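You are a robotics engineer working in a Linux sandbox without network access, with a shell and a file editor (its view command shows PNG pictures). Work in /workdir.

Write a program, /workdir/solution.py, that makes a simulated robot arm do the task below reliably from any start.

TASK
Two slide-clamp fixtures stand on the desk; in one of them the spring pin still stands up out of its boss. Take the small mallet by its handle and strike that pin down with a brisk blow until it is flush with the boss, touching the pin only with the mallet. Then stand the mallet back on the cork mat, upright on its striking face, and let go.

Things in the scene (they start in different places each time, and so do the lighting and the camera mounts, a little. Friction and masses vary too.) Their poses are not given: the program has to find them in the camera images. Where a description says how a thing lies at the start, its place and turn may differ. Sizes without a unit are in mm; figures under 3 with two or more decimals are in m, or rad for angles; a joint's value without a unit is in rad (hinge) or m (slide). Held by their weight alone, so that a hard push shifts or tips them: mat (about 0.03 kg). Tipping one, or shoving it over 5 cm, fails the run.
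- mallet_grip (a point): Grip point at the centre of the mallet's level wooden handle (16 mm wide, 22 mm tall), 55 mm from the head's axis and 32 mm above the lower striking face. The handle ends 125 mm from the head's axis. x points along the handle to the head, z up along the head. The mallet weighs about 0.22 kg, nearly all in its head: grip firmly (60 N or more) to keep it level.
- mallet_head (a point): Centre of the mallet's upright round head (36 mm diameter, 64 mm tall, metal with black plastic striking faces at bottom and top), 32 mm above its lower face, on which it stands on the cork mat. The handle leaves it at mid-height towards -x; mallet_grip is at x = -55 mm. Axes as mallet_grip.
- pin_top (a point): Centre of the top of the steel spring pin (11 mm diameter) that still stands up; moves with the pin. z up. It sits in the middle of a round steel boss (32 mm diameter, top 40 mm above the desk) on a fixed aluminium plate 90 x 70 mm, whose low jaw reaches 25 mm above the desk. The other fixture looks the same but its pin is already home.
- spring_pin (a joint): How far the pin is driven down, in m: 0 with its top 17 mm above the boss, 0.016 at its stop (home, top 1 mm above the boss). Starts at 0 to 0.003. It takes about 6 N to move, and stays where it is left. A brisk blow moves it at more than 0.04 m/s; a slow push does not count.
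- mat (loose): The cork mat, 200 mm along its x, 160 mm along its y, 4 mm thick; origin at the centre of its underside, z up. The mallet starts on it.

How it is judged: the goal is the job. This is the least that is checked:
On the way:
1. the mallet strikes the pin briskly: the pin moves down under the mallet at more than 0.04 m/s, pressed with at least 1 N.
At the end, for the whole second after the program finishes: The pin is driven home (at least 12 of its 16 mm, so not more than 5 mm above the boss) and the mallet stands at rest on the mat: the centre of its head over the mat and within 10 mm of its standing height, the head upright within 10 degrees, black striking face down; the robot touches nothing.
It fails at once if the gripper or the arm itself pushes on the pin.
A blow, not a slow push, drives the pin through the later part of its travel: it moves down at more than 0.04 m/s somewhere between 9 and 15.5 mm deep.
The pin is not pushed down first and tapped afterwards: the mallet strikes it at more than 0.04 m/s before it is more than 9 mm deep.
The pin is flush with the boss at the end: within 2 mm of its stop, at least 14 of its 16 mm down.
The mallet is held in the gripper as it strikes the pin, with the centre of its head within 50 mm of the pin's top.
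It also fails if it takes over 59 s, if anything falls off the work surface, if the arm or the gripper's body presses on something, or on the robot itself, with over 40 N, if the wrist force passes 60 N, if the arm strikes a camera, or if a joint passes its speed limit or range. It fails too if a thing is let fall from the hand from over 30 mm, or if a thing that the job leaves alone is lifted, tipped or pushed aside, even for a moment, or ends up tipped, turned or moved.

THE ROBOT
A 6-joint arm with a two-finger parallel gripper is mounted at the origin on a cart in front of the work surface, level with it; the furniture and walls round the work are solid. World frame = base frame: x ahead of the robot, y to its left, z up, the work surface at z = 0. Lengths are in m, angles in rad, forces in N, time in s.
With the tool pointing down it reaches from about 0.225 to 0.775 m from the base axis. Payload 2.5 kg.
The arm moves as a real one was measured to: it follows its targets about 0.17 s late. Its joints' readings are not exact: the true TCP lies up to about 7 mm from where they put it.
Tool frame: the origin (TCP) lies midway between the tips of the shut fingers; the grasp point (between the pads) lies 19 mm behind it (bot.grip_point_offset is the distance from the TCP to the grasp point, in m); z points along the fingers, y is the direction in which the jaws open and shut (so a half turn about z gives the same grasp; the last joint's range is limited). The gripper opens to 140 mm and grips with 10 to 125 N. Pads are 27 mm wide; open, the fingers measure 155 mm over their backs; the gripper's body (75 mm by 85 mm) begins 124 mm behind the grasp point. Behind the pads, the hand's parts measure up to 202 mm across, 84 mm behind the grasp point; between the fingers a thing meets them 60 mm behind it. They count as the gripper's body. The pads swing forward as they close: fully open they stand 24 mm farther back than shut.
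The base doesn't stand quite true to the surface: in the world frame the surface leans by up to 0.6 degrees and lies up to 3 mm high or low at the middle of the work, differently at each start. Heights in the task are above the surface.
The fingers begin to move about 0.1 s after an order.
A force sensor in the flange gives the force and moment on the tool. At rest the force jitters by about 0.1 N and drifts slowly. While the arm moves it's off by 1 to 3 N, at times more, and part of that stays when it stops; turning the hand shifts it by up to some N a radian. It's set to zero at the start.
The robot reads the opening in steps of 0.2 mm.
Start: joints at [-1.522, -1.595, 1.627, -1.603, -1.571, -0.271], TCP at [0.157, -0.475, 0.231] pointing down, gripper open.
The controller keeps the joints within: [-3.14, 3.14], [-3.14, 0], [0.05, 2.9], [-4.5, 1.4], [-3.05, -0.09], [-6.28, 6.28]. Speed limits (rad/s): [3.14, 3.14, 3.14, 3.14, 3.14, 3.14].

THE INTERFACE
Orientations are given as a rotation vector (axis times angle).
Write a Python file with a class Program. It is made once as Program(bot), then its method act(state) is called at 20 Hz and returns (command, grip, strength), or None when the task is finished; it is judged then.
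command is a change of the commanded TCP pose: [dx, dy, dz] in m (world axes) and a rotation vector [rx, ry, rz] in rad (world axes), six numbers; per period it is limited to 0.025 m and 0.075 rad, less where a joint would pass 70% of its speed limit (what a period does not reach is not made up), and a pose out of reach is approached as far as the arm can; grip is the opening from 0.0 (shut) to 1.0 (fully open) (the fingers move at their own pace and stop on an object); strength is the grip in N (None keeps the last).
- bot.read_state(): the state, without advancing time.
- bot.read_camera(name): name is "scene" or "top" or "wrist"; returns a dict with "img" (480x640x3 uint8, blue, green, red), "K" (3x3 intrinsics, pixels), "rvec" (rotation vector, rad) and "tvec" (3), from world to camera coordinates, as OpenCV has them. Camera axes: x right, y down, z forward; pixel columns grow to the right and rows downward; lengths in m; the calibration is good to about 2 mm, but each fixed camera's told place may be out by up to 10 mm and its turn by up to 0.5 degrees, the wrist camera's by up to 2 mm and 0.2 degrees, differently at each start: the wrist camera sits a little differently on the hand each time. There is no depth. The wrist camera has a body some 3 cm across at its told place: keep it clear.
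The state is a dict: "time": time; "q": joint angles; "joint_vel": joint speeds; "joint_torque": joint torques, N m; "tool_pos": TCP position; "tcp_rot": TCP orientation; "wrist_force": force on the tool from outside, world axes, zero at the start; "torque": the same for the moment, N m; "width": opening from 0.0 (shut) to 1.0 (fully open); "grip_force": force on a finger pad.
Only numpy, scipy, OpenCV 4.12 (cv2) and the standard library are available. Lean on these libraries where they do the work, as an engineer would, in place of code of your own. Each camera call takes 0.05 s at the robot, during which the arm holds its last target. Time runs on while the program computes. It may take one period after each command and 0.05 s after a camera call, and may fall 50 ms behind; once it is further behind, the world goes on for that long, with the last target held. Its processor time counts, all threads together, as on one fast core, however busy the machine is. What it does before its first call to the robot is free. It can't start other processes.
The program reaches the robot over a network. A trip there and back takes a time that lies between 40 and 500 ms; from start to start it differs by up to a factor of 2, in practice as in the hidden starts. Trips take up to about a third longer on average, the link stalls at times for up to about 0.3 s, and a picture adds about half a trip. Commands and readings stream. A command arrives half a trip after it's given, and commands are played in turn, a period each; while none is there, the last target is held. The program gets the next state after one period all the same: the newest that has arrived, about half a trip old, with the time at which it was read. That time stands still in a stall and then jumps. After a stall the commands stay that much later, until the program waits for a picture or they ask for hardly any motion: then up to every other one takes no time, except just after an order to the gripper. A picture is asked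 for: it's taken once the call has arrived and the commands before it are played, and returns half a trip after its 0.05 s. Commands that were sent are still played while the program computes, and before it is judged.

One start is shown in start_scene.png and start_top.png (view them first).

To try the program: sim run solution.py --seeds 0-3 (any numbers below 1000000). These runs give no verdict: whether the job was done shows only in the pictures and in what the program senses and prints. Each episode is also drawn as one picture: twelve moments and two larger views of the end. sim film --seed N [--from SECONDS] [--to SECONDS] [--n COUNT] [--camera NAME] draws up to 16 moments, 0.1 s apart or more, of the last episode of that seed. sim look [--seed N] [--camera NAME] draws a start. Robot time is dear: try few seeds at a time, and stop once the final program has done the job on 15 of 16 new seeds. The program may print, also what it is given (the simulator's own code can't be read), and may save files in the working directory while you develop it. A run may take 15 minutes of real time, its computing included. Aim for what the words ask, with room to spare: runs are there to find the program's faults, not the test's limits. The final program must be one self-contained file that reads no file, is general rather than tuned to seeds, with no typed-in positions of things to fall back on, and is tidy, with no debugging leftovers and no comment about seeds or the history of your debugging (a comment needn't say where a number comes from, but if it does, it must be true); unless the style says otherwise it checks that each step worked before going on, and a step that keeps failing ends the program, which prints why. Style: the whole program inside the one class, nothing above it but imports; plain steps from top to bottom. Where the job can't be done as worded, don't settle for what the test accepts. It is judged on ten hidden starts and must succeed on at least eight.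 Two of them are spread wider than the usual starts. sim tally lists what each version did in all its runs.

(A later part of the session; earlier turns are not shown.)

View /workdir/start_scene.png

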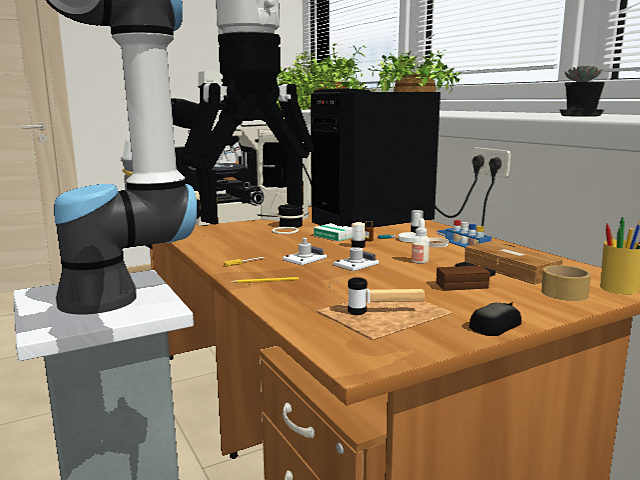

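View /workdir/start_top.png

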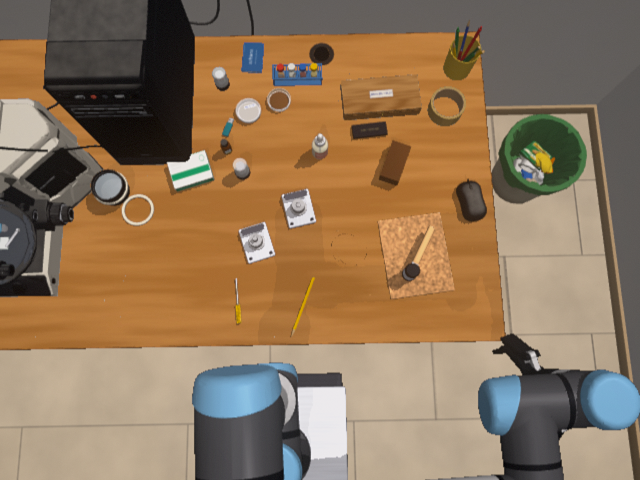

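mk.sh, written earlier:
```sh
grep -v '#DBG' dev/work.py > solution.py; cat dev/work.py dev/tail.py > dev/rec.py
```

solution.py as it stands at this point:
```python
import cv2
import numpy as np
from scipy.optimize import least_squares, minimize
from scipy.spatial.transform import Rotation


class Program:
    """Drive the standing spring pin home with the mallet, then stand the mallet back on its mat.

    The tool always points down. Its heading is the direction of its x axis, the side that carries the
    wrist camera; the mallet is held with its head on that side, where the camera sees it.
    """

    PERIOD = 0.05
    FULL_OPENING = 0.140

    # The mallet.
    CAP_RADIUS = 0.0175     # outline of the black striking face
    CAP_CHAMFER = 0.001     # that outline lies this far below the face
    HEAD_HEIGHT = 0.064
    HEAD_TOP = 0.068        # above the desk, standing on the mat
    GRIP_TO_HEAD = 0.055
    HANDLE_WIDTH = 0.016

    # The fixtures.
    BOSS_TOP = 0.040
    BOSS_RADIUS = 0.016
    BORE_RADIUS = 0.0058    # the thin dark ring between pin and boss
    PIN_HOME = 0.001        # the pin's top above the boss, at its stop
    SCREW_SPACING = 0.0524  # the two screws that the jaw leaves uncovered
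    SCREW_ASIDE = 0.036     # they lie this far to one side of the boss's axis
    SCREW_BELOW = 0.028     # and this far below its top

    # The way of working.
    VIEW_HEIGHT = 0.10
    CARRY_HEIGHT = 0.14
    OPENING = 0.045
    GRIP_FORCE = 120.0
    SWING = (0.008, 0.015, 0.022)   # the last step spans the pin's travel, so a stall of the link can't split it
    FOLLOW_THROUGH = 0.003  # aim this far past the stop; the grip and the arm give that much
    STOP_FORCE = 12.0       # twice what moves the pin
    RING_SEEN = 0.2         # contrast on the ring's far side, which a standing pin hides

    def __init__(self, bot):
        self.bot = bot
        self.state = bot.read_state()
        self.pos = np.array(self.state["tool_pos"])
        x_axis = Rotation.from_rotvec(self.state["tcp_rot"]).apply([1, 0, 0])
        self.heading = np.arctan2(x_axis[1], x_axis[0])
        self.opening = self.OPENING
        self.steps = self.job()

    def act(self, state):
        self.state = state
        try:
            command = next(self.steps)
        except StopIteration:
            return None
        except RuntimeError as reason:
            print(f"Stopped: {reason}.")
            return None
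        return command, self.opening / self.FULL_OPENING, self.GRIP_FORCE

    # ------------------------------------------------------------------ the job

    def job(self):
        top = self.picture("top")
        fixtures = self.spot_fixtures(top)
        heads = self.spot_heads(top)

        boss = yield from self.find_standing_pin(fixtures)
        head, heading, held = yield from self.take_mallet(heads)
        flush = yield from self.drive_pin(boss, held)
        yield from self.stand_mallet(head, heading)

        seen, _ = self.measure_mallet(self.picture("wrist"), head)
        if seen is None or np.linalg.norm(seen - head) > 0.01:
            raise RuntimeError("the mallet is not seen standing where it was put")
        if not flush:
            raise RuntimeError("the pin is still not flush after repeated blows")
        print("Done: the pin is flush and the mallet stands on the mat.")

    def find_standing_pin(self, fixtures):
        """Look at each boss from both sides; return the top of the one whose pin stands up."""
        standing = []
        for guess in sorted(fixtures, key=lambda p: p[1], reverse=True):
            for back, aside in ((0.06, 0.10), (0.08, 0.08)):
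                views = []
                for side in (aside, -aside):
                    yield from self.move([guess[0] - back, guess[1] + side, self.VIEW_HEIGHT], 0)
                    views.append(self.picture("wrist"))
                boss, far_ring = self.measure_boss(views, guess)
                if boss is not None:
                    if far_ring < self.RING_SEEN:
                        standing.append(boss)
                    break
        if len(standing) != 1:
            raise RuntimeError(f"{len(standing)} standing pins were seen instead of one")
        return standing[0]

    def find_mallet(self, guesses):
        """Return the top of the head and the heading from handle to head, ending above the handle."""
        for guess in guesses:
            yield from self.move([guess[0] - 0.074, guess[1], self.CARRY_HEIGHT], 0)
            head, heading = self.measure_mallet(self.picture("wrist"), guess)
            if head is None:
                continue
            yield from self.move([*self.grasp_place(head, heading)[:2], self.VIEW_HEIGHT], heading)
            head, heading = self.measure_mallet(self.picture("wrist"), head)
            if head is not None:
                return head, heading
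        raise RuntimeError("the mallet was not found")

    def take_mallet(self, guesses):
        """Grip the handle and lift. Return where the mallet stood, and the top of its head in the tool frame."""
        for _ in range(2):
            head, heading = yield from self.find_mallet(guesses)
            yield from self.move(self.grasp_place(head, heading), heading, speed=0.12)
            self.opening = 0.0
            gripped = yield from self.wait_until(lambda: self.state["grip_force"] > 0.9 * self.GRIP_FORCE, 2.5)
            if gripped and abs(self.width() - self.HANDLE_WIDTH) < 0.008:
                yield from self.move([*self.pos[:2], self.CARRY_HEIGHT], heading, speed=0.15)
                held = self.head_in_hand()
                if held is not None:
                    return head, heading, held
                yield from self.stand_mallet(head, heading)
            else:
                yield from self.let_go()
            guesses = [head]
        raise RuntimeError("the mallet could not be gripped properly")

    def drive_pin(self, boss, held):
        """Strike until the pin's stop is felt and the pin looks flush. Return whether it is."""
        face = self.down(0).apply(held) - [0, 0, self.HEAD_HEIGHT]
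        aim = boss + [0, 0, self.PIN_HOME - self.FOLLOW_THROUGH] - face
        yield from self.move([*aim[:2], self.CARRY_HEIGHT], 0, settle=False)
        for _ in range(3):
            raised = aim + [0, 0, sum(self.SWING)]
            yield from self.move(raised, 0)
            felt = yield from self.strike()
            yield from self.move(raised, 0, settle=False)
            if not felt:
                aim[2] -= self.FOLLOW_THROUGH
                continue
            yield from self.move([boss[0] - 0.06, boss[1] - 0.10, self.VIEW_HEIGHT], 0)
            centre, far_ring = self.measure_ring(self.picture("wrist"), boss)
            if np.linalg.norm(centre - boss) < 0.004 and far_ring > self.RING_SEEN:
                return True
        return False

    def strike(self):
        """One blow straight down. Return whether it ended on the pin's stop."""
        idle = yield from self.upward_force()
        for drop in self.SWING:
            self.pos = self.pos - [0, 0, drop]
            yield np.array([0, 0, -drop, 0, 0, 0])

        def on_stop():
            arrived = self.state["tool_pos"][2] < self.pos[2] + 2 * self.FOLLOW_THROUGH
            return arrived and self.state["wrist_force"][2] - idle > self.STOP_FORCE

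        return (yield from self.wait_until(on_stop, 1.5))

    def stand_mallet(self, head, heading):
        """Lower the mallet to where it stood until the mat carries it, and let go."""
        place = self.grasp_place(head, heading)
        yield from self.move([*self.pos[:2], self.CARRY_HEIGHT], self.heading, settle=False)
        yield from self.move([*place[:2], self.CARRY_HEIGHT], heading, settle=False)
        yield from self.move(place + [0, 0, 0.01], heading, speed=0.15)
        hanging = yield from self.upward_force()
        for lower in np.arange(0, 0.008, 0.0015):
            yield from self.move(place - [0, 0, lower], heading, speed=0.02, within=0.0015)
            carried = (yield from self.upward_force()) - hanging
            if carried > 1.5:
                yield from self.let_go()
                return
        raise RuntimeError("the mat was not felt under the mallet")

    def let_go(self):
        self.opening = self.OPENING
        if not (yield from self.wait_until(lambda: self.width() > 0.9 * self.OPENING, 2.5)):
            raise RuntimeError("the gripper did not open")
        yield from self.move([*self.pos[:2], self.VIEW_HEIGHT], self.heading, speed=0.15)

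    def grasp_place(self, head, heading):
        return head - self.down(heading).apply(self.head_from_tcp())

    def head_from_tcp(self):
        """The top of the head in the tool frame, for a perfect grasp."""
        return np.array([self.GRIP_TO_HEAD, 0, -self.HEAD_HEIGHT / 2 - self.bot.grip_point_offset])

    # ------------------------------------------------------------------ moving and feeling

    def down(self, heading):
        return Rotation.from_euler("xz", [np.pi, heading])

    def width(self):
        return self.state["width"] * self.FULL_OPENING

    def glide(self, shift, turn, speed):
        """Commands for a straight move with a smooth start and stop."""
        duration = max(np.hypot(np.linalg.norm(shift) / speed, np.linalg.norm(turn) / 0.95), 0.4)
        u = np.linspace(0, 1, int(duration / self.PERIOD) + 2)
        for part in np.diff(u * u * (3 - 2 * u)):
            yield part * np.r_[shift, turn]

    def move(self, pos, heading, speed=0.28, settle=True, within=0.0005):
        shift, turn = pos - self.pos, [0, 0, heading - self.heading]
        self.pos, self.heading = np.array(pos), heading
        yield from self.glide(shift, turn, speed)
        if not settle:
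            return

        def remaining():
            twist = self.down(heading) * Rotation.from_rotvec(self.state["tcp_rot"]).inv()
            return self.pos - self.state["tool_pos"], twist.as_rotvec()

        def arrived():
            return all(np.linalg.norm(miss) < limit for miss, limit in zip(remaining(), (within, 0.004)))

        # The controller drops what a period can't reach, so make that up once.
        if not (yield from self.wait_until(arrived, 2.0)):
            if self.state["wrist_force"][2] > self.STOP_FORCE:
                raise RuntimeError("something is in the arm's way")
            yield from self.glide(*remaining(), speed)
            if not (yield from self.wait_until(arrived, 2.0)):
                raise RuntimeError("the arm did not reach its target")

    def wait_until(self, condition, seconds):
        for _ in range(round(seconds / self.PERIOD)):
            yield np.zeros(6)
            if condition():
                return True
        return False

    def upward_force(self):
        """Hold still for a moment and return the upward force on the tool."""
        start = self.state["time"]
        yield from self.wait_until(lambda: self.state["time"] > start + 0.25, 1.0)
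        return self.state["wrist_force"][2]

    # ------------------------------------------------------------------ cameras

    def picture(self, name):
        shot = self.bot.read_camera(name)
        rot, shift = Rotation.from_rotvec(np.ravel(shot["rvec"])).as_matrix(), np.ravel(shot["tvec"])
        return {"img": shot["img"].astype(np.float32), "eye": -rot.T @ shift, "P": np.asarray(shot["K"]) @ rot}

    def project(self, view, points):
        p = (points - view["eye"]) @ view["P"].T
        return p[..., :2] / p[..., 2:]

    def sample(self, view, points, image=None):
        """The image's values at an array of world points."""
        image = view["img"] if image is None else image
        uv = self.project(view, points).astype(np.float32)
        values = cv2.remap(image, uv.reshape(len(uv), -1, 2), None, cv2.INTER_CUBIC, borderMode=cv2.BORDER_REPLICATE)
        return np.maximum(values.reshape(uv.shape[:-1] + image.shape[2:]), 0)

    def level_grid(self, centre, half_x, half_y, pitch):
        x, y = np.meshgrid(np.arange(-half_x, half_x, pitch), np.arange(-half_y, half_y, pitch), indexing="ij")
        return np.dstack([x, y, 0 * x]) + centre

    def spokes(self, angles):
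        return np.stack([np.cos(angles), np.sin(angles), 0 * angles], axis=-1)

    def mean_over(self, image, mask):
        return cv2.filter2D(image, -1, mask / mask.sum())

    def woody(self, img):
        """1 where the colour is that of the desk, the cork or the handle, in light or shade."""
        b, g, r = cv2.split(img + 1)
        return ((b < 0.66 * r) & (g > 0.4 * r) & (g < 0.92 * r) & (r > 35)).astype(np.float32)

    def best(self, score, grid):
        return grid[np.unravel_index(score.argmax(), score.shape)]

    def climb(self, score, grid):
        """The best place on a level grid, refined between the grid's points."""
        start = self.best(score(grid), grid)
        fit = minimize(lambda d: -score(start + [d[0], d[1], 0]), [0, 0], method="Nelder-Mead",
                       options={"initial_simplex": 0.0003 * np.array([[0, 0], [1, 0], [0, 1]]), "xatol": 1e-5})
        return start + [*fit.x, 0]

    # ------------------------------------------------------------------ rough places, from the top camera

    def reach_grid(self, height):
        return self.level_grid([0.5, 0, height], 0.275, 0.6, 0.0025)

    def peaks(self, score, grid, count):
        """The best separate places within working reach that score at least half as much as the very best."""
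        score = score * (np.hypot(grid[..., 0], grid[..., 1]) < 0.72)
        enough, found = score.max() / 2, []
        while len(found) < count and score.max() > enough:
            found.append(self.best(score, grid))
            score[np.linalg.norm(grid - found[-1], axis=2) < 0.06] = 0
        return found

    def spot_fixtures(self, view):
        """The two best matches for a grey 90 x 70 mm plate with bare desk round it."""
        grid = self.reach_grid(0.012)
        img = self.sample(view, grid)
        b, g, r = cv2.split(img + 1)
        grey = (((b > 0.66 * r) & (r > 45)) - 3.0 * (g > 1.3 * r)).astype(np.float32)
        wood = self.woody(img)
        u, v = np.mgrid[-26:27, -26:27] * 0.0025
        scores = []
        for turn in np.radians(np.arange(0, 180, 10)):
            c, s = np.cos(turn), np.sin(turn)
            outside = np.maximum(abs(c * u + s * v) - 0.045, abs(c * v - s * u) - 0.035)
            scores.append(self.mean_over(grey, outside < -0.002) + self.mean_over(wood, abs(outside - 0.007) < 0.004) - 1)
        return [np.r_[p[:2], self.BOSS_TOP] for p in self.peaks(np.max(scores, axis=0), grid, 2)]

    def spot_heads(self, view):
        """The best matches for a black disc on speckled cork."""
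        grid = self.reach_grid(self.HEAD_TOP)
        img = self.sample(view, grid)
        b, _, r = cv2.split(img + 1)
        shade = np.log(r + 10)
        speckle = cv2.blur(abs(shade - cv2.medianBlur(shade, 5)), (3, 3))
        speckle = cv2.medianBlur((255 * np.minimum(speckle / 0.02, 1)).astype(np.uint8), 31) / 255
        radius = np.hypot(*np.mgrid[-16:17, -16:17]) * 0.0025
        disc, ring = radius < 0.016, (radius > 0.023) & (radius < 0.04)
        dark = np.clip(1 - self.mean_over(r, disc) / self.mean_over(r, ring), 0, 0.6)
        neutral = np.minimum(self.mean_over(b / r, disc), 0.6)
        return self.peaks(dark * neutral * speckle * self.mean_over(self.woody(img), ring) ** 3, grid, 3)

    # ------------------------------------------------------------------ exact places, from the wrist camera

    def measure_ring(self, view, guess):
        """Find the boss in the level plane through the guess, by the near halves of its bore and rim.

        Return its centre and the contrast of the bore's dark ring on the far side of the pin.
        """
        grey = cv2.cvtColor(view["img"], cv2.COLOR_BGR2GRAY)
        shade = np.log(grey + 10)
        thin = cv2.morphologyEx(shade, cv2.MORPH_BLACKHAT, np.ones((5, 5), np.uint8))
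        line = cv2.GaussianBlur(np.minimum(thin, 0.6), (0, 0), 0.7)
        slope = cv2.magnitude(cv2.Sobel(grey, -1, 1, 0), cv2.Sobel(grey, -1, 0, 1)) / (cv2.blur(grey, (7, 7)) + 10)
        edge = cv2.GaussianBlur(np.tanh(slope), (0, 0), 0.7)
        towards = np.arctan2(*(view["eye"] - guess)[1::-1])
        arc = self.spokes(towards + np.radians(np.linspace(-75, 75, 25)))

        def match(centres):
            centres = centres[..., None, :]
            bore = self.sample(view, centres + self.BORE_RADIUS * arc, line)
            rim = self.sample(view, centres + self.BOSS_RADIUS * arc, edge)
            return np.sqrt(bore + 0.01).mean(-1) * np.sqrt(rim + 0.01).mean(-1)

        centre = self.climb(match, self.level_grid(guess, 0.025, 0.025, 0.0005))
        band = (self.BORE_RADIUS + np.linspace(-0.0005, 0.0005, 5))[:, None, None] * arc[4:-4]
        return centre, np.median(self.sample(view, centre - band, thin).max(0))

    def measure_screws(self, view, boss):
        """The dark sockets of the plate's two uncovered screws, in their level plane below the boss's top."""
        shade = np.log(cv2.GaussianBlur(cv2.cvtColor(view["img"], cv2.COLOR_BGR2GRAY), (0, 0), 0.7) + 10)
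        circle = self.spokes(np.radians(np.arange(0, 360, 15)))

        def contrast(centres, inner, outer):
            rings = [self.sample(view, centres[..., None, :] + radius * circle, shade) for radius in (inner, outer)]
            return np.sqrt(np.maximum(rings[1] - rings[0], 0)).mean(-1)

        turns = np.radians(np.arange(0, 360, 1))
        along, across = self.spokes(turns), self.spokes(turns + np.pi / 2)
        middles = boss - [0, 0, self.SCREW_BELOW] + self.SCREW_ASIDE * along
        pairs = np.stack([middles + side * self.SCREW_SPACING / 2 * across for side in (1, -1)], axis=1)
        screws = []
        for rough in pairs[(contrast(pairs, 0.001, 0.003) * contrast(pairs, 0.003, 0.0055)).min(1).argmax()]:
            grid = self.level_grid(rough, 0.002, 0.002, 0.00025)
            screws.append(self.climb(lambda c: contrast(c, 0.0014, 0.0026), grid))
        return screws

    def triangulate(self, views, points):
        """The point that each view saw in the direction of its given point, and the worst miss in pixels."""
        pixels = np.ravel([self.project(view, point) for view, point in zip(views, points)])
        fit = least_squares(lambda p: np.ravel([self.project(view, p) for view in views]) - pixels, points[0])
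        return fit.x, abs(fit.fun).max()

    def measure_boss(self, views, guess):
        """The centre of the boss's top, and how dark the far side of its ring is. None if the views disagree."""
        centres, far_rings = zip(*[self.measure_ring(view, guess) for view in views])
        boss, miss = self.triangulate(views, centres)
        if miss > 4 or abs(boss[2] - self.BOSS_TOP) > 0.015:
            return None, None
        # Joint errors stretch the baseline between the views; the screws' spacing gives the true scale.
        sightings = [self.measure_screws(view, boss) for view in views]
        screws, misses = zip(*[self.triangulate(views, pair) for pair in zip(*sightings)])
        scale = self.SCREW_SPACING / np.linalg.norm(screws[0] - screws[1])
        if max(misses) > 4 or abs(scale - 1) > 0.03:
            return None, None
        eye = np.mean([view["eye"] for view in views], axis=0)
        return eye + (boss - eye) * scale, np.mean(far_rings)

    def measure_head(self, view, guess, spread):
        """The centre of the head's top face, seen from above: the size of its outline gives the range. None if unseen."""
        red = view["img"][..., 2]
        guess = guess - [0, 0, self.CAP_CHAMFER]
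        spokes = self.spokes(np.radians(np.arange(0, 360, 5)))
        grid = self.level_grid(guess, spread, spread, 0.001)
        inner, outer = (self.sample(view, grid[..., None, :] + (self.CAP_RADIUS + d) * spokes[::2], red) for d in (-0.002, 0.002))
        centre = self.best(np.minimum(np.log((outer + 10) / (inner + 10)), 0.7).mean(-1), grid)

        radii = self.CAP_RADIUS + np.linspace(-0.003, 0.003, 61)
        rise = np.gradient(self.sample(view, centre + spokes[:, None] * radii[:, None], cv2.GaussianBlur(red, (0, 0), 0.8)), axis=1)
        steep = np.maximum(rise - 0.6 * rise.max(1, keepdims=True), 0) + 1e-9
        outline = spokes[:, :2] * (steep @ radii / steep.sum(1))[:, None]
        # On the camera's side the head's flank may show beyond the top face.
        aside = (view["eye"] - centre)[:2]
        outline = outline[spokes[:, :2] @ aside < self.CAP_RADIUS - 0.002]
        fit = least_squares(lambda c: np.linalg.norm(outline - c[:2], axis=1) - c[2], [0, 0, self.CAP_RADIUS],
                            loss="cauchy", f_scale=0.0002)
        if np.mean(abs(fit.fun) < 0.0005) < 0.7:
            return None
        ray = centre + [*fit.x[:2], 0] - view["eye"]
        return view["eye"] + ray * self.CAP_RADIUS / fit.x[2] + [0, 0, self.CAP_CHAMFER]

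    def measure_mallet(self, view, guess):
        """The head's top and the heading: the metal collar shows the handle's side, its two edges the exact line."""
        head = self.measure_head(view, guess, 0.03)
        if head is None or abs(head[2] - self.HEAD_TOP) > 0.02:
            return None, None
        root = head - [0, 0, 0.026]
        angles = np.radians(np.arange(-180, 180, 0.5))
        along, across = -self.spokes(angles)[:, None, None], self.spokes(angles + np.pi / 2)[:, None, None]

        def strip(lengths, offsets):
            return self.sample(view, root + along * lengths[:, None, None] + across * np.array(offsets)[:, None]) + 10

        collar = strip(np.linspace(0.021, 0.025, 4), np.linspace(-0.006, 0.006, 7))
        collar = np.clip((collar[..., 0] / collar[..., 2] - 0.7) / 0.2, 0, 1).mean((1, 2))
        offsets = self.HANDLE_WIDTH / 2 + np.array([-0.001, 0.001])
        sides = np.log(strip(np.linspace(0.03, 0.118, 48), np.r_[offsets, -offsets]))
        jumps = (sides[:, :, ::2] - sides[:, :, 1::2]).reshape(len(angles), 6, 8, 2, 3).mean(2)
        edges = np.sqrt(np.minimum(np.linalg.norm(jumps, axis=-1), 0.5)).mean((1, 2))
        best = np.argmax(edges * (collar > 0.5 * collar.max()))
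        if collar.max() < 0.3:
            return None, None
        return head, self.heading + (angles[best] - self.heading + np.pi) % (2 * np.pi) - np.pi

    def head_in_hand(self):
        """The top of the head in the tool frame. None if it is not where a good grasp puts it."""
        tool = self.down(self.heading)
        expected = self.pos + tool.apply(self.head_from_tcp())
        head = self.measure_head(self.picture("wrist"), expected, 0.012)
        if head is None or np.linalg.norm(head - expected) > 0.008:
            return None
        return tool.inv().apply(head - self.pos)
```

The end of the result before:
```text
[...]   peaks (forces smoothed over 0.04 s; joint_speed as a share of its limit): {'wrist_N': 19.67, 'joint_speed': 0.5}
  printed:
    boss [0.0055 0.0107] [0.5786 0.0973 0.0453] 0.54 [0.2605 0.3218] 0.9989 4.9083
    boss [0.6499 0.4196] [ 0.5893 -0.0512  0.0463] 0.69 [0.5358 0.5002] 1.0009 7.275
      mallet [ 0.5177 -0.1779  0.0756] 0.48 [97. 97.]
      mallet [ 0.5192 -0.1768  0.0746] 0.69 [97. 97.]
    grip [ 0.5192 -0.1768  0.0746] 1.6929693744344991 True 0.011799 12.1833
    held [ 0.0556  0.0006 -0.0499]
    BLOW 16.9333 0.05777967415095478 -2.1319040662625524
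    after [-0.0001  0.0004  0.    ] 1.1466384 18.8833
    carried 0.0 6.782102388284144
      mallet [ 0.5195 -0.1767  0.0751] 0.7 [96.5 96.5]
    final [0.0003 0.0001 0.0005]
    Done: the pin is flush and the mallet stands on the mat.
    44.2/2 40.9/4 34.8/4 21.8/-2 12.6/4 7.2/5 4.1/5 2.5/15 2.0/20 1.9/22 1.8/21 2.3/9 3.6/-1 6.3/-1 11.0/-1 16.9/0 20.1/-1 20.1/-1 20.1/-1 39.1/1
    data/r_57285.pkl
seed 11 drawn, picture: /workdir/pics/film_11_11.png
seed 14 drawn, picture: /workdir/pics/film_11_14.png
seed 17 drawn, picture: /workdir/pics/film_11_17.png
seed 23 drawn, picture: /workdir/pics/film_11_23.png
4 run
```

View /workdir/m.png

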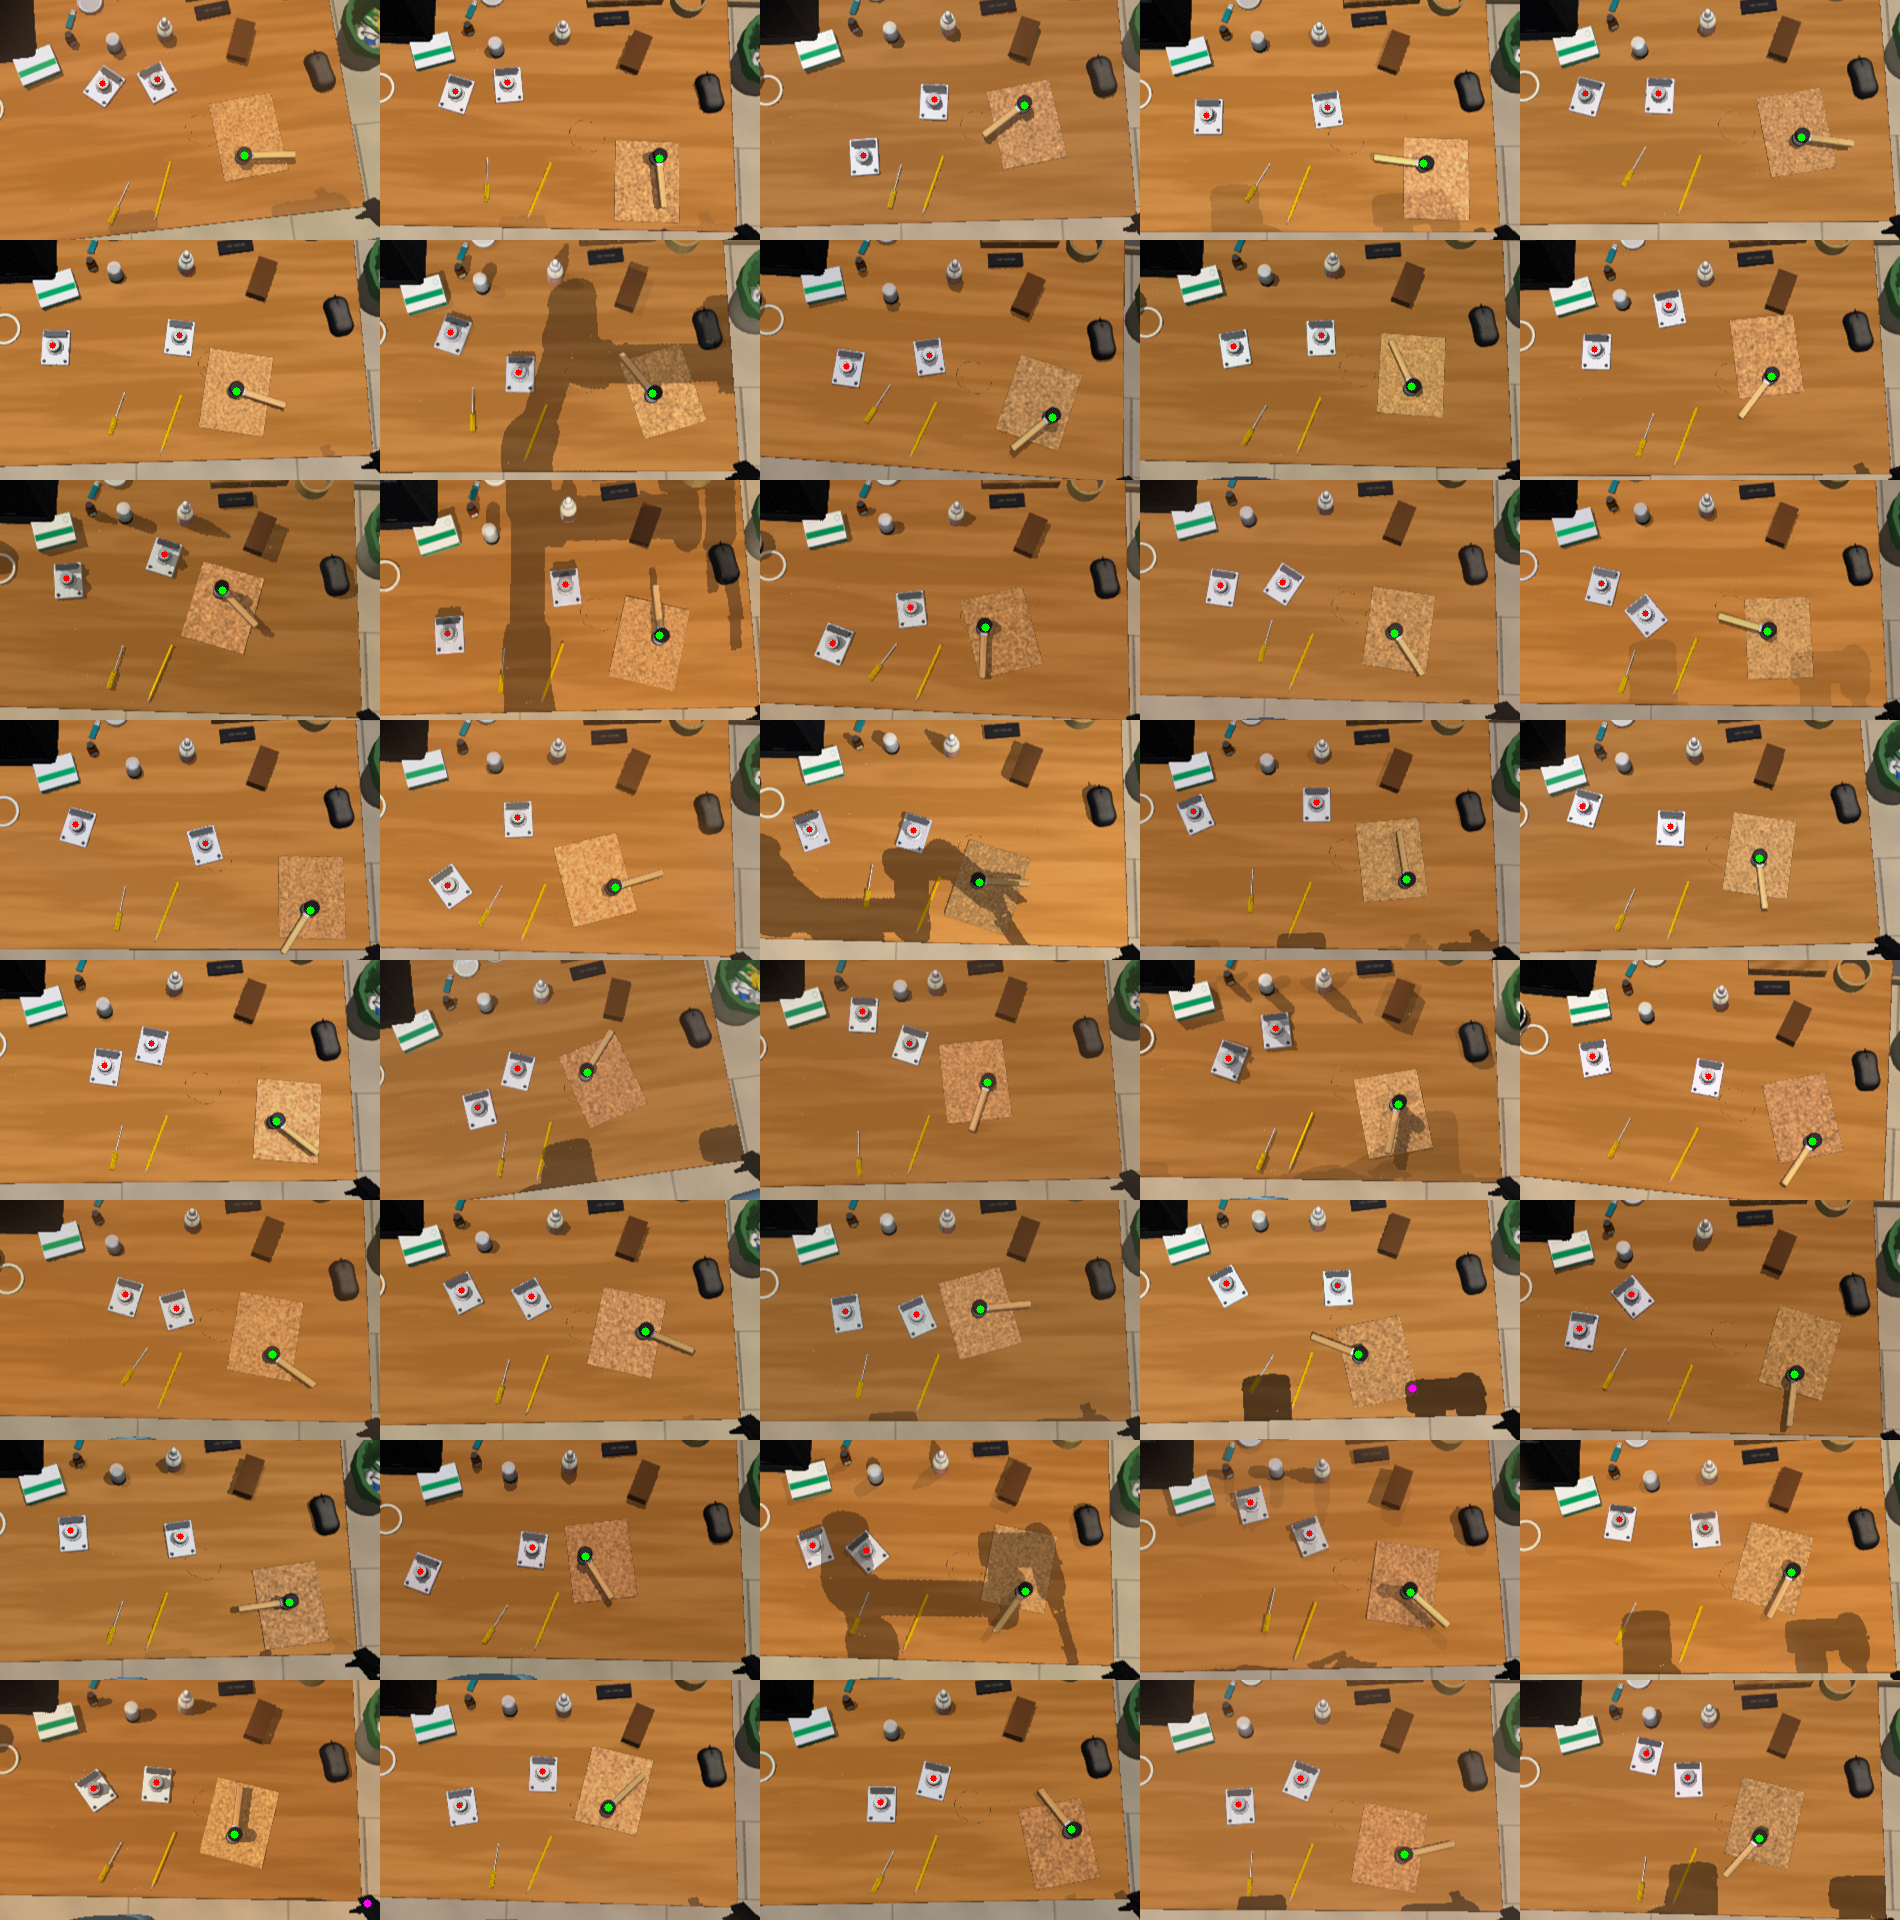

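```bash
cd /workdir; python3 - <<'E'
s=open('dev/work.py').read()
def rep(a,b):
    global s
    assert a in s,a
    s=s.replace(a,b)
a=s.index("    def measure_screws("); b=s.index("    def measure_head(")
s=s[:a]+'''    def measure_boss(self, views, guess):
        """Triangulate the centre of the boss's top; also return the contrast of its ring's far side. None if unsure."""
        centres, near_rings, far_rings = zip(*[self.measure_ring(view, guess) for view in views])
        pixels = np.ravel([self.project(view, centre) for view, centre in zip(views, centres)])
        fit = least_squares(lambda p: np.ravel([self.project(view, p) for view in views]) - pixels, guess)
        print("boss", np.array(near_rings), np.array(far_rings), fit.x, abs(fit.fun).max(), self.state["time"]) #DBG
        if min(near_rings) < self.RING_SEEN or abs(fit.fun).max() > 4 or abs(fit.x[2] - self.BOSS_TOP) > 0.015:
            return None, None
        return fit.x, np.mean(far_rings)

'''+s[b:]
s=''.join(l for l in s.splitlines(True) if not l.startswith("    SCREW_"))
rep("        return centre, np.median(self.sample(view, centre - band, thin).max(0))",
"""        near, far = (np.median(self.sample(view, centre + side * band, thin).max(0)) for side in (1, -1))
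        return centre, near, far""")
rep("Return its centre and the contrast of the bore's dark ring on the far side of the pin.","Return its centre and the contrast of the bore's dark ring on the near and the far side of the pin.")
rep("centre, far_ring = self.measure_ring","centre, _, far_ring = self.measure_ring")
rep("RING_SEEN = 0.2         # contrast on the ring's far side, which a standing pin hides","RING_SEEN = 0.15        # least contrast of the ring; a standing pin hides its far side")
rep("best = np.argmax(edges * (collar > 0.5 * collar.max()))","best = np.argmax(edges * (1 + collar))")
rep("if collar.max() < 0.3:","if edges[best] < 1.6 * np.median(edges):")
rep("round(float(collar.max()), 2),","round(float(collar.max()), 2), round(float(edges[best] / np.median(edges)), 2),")
rep("the metal collar shows the handle's side, its two edges the exact line.","the handle shows as two straight edges that start at a metal collar.")
open('dev/work.py','w').write(s)
E
sh dev/mk.sh; sim run dev/rec.py --seeds 106,111,117,121,132,133
```

```text
seed 106: ran (29.7 s, 0.12 s of it while the program computed)
  peaks (forces smoothed over 0.04 s; joint_speed as a share of its limit): {'wrist_N': 24.16, 'joint_speed': 0.47}
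  printed:
    boss [0.6181 0.7431] [0.4169 0.4182] [0.5917 0.1459 0.0446] 0.2999923974120122 5.2583
    boss [0.3362 0.5469] [0.0096 0.0084] [ 0.4908 -0.0244  0.0426] 0.9608572611056729 7.6417
      mallet [ 0.4326 -0.3466  0.0702] 0.57 2.05 [-144.  178.]
      mallet [ 0.4321 -0.3456  0.0702] 0.57 2.47 [-142. -142.]
    grip [ 0.4321 -0.3456  0.0702] -2.478367537831948 True 0.011628000000000001 13.925
    held [ 0.0548  0.0008 -0.049 ]
    BLOW 19.325 0.05565551014553992 -1.5229859576336386
    after [-0.0005  0.0004  0.    ] 0.9873501 21.275
    carried 0.0 7.3001196829561685
      mallet [ 0.4318 -0.3452  0.0702] 0.58 2.41 [-141.5 -141.5]
    final [-0.0003  0.0004 -0.    ]
    Done: the pin is flush and the mallet stands on the mat.
    44.7/1 43.0/2 37.7/3 27.5/-0 16.6/2 9.6/4 5.5/5 3.2/5 2.1/20 1.8/24 1.7/26 1.6/26 1.7/21 2.7/3 4.2/-2 7.8/-2 14.0/-2 20.2/-1 25.5/-1 31.6/0
    data/r_71605.pkl
seed 111: ran (32.47 s, 0.1 s of it while the program computed)
  peaks (forces smoothed over 0.04 s; joint_speed as a share of its limit): {'wrist_N': 27.41, 'joint_speed': 0.47}
  printed:
    boss [0.1932 0.5937] [0.0118 0.0057] [0.4432 0.1876 0.0422] 0.8149200010891775 5.225
    boss [0.5237 0.806 ] [0.3623 0.5166] [ 0.5543 -0.0997  0.0444] 1.5062453944879621 7.8167
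      mallet [ 0.4208 -0.3224  0.0746] 0.5 3.03 [-177.5 -177.5]
      mallet [ 0.4215 -0.3206  0.0742] 0.51 2.97 [-177.5 -177.5]
    grip [ 0.4215 -0.3206  0.0742] -3.097959422289935 True 0.011799 14.5167
    held [ 0.055   0.0009 -0.0493]
    BLOW 21.05 0.05498326012237727 -1.8583766037992944
    after [-0.0004  0.0003  0.    ] 1.2651787 22.9583
    carried 0.0 7.066386442356209
      mallet [ 0.4215 -0.3198  0.0742] 0.55 2.99 [-177.5 -177.5]
    final [-0.      0.0008 -0.    ]
    Done: the pin is flush and the mallet stands on the mat.
    44.7/1 42.9/3 37.6/4 29.4/1 16.6/2 9.6/4 6.6/4 3.2/15 2.7/23 2.2/28 2.1/30 2.2/25 2.8/11 4.9/-3 7.8/-2 7.8/-2 20.2/-1 24.4/-1 30.3/-1 36.5/-0
    data/r_96630.pkl
seed 117: ran (28.77 s, 0.06 s of it while the program computed)
  peaks (forces smoothed over 0.04 s; joint_speed as a share of its limit): {'wrist_N': 19.55, 'joint_speed': 0.53}
  printed:
    boss [0.5701 0.5726] [0.0138 0.0141] [0.5253 0.2372 0.0436] 0.05140631186458222 5.7333
    boss [0.9023 0.7106] [0.4522 0.4991] [ 0.5269 -0.0223  0.0416] 0.961273528976335 8.1417
      mallet [ 0.4048 -0.1841  0.0692] 0.54 2.92 [88. 88.]
      mallet [ 0.4046 -0.1819  0.0677] 0.62 2.6 [88. 88.]
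    grip [ 0.4046 -0.1819  0.0677] 1.5358897417550104 True 0.012141 13.5083
    held [ 0.0554  0.0004 -0.0498]
    BLOW 18.55 0.05581198330572443 -2.3331285417220364
    after [-0.0001  0.0002  0.    ] 1.4264272 20.4833
    carried 0.0 7.579921867388512
      mallet [ 0.405  -0.1819  0.0677] 0.63 2.64 [87.5 87.5]
    final [ 0.0004 -0.0001 -0.0001]
    Done: the pin is flush and the mallet stands on the mat.
    44.7/1 42.4/2 38.9/3 25.6/1 16.7/3 8.8/4 5.0/5 3.2/5 2.1/17 1.9/20 1.7/21 1.7/22 1.9/14 2.8/2 5.1/-2 8.4/-1 13.5/-1 19.4/-1 25.7/-0 32.6/0
    data/r_21641.pkl
seed 121: ran (29.7 s, 0.08 s of it while the program computed)
  peaks (forces smoothed over 0.04 s; joint_speed as a share of its limit): {'wrist_N': 28.01, 'joint_speed': 0.48}
  printed:
    boss [0.4932 0.542 ] [0.0068 0.0076] [0.4724 0.0823 0.0425] 1.0608473685440174 4.9667
    boss [0.6914 0.7592] [0.5022 0.4014] [ 0.5566 -0.0266  0.0429] 1.2866530861818148 7.475
      mallet [ 0.5217 -0.1952  0.0713] 0.63 2.07 [140. 140.]
      mallet [ 0.5203 -0.1908  0.0707] 0.65 2.43 [141. 141.]
    grip [ 0.5203 -0.1908  0.0707] 2.4609142453120043 True 0.011799 13.3333
    held [ 0.0555  0.0015 -0.0496]
    BLOW 18.975 0.05486696443830834 -1.8078468646432362
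    after [-0.0006  0.0004  0.    ] 1.1114345 20.975
    carried 0.0 6.751771605333982
      mallet [ 0.5208 -0.1899  0.0705] 0.71 2.33 [141.5 165.5]
    final [ 0.0005  0.0009 -0.0002]
    Done: the pin is flush and the mallet stands on the mat.
    44.7/1 42.9/3 38.9/3 27.5/0 18.2/1 9.6/3 6.0/4 3.5/5 2.5/21 2.2/24 2.2/24 1.8/29 1.7/30 1.9/23 2.4/12 4.3/-2 7.1/-1 12.0/-1 19.1/-1 25.5/-1
    data/r_91071.pkl
seed 132: ran (24.62 s, 0.11 s of it while the program computed)
  peaks (forces smoothed over 0.04 s; joint_speed as a share of its limit): {'wrist_N': 21.05, 'joint_speed': 0.4}
  printed:
    boss [0.7828 0.7465] [0.4522 0.436 ] [0.5236 0.194  0.0438] 0.25863652417447724 5.3167
    boss [0.5519 0.482 ] [0.004  0.0086] [0.5163 0.0645 0.0443] 0.6091060942399338 7.6333
      mallet [ 0.4267 -0.3241  0.0739] 0.51 3.56 [-34. -34.]
      mallet [ 0.4265 -0.324   0.0739] 0.57 3.31 [-34. -34.]
    grip [ 0.4265 -0.324   0.0739] -0.593411945678072 True 0.011628000000000001 12.05
    held [ 0.0549  0.0011 -0.0496]
    BLOW 16.0333 0.05669973753332652 -1.9193196011845672
    after [-0.0003  0.0003  0.    ] 1.1195447 17.8833
    carried 0.0 7.481116671674072
      mallet [ 0.4261 -0.3248  0.0742] 0.57 3.3 [-34. -34.]
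    final [-0.0004 -0.0008  0.0003]
    Done: the pin is flush and the mallet stands on the mat.
    43.9/2 38.8/3 31.3/2 19.9/-2 12.7/3 6.0/4 3.5/5 2.2/19 2.0/22 1.8/24 1.9/18 2.6/6 3.8/-3 7.7/-2 12.0/-1 18.0/-1 24.4/-1 29.6/0 35.8/-0 39.6/0
    data/r_49530.pkl
seed 133: ran (26.53 s, 0.1 s of it while the program computed)
  peaks (forces smoothed over 0.04 s; joint_speed as a share of its limit): {'wrist_N': 13.95, 'joint_speed': 0.44}
  printed:
    boss [0.4946 0.5433] [0.0132 0.0065] [0.6708 0.0709 0.0432] 0.22297849836644446 5.1667
    boss [0.851  0.7814] [0.4923 0.545 ] [ 0.5855 -0.0769  0.0428] 0.6003637645041238 7.6583
      mallet [ 0.4366 -0.316   0.0716] 0.57 2.83 [46. 46.]
      mallet [ 0.4364 -0.3142  0.0708] 0.6 2.89 [46. 46.]
    grip [ 0.4364 -0.3142  0.0708] 0.8028514559173914 True 0.011799 12.175
    held [ 0.055   0.0003 -0.0496]
    BLOW 16.775 0.05560200577584494 -1.2138695539463544
    after [-0.0001  0.0003  0.    ] 1.4294614 18.7833
    carried 0.0 7.244614515610584
      mallet [ 0.4364 -0.3142  0.0708] 0.62 2.85 [46. 46.]
    final [ 0.0001 -0.      0.    ]
    Done: the pin is flush and the mallet stands on the mat.
    44.7/0 43.5/2 40.1/3 29.7/2 18.4/-3 10.5/4 6.6/4 3.8/5 2.1/6 1.6/13 1.5/14 1.4/15 1.4/15 1.5/13 2.2/0 3.1/-2 7.6/-1 11.9/-2 17.9/-1 24.4/-1
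    data/r_71486.pkl
seed 106 drawn, picture: /workdir/pics/film_17_106.png
seed 111 drawn, picture: /workdir/pics/film_17_111.png
seed 117 drawn, picture: /workdir/pics/film_17_117.png
seed 121 drawn, picture: /workdir/pics/film_17_121.png
seed 132 drawn, picture: /workdir/pics/film_17_132.png
seed 133 drawn, picture: /workdir/pics/film_17_133.png
6 run
```

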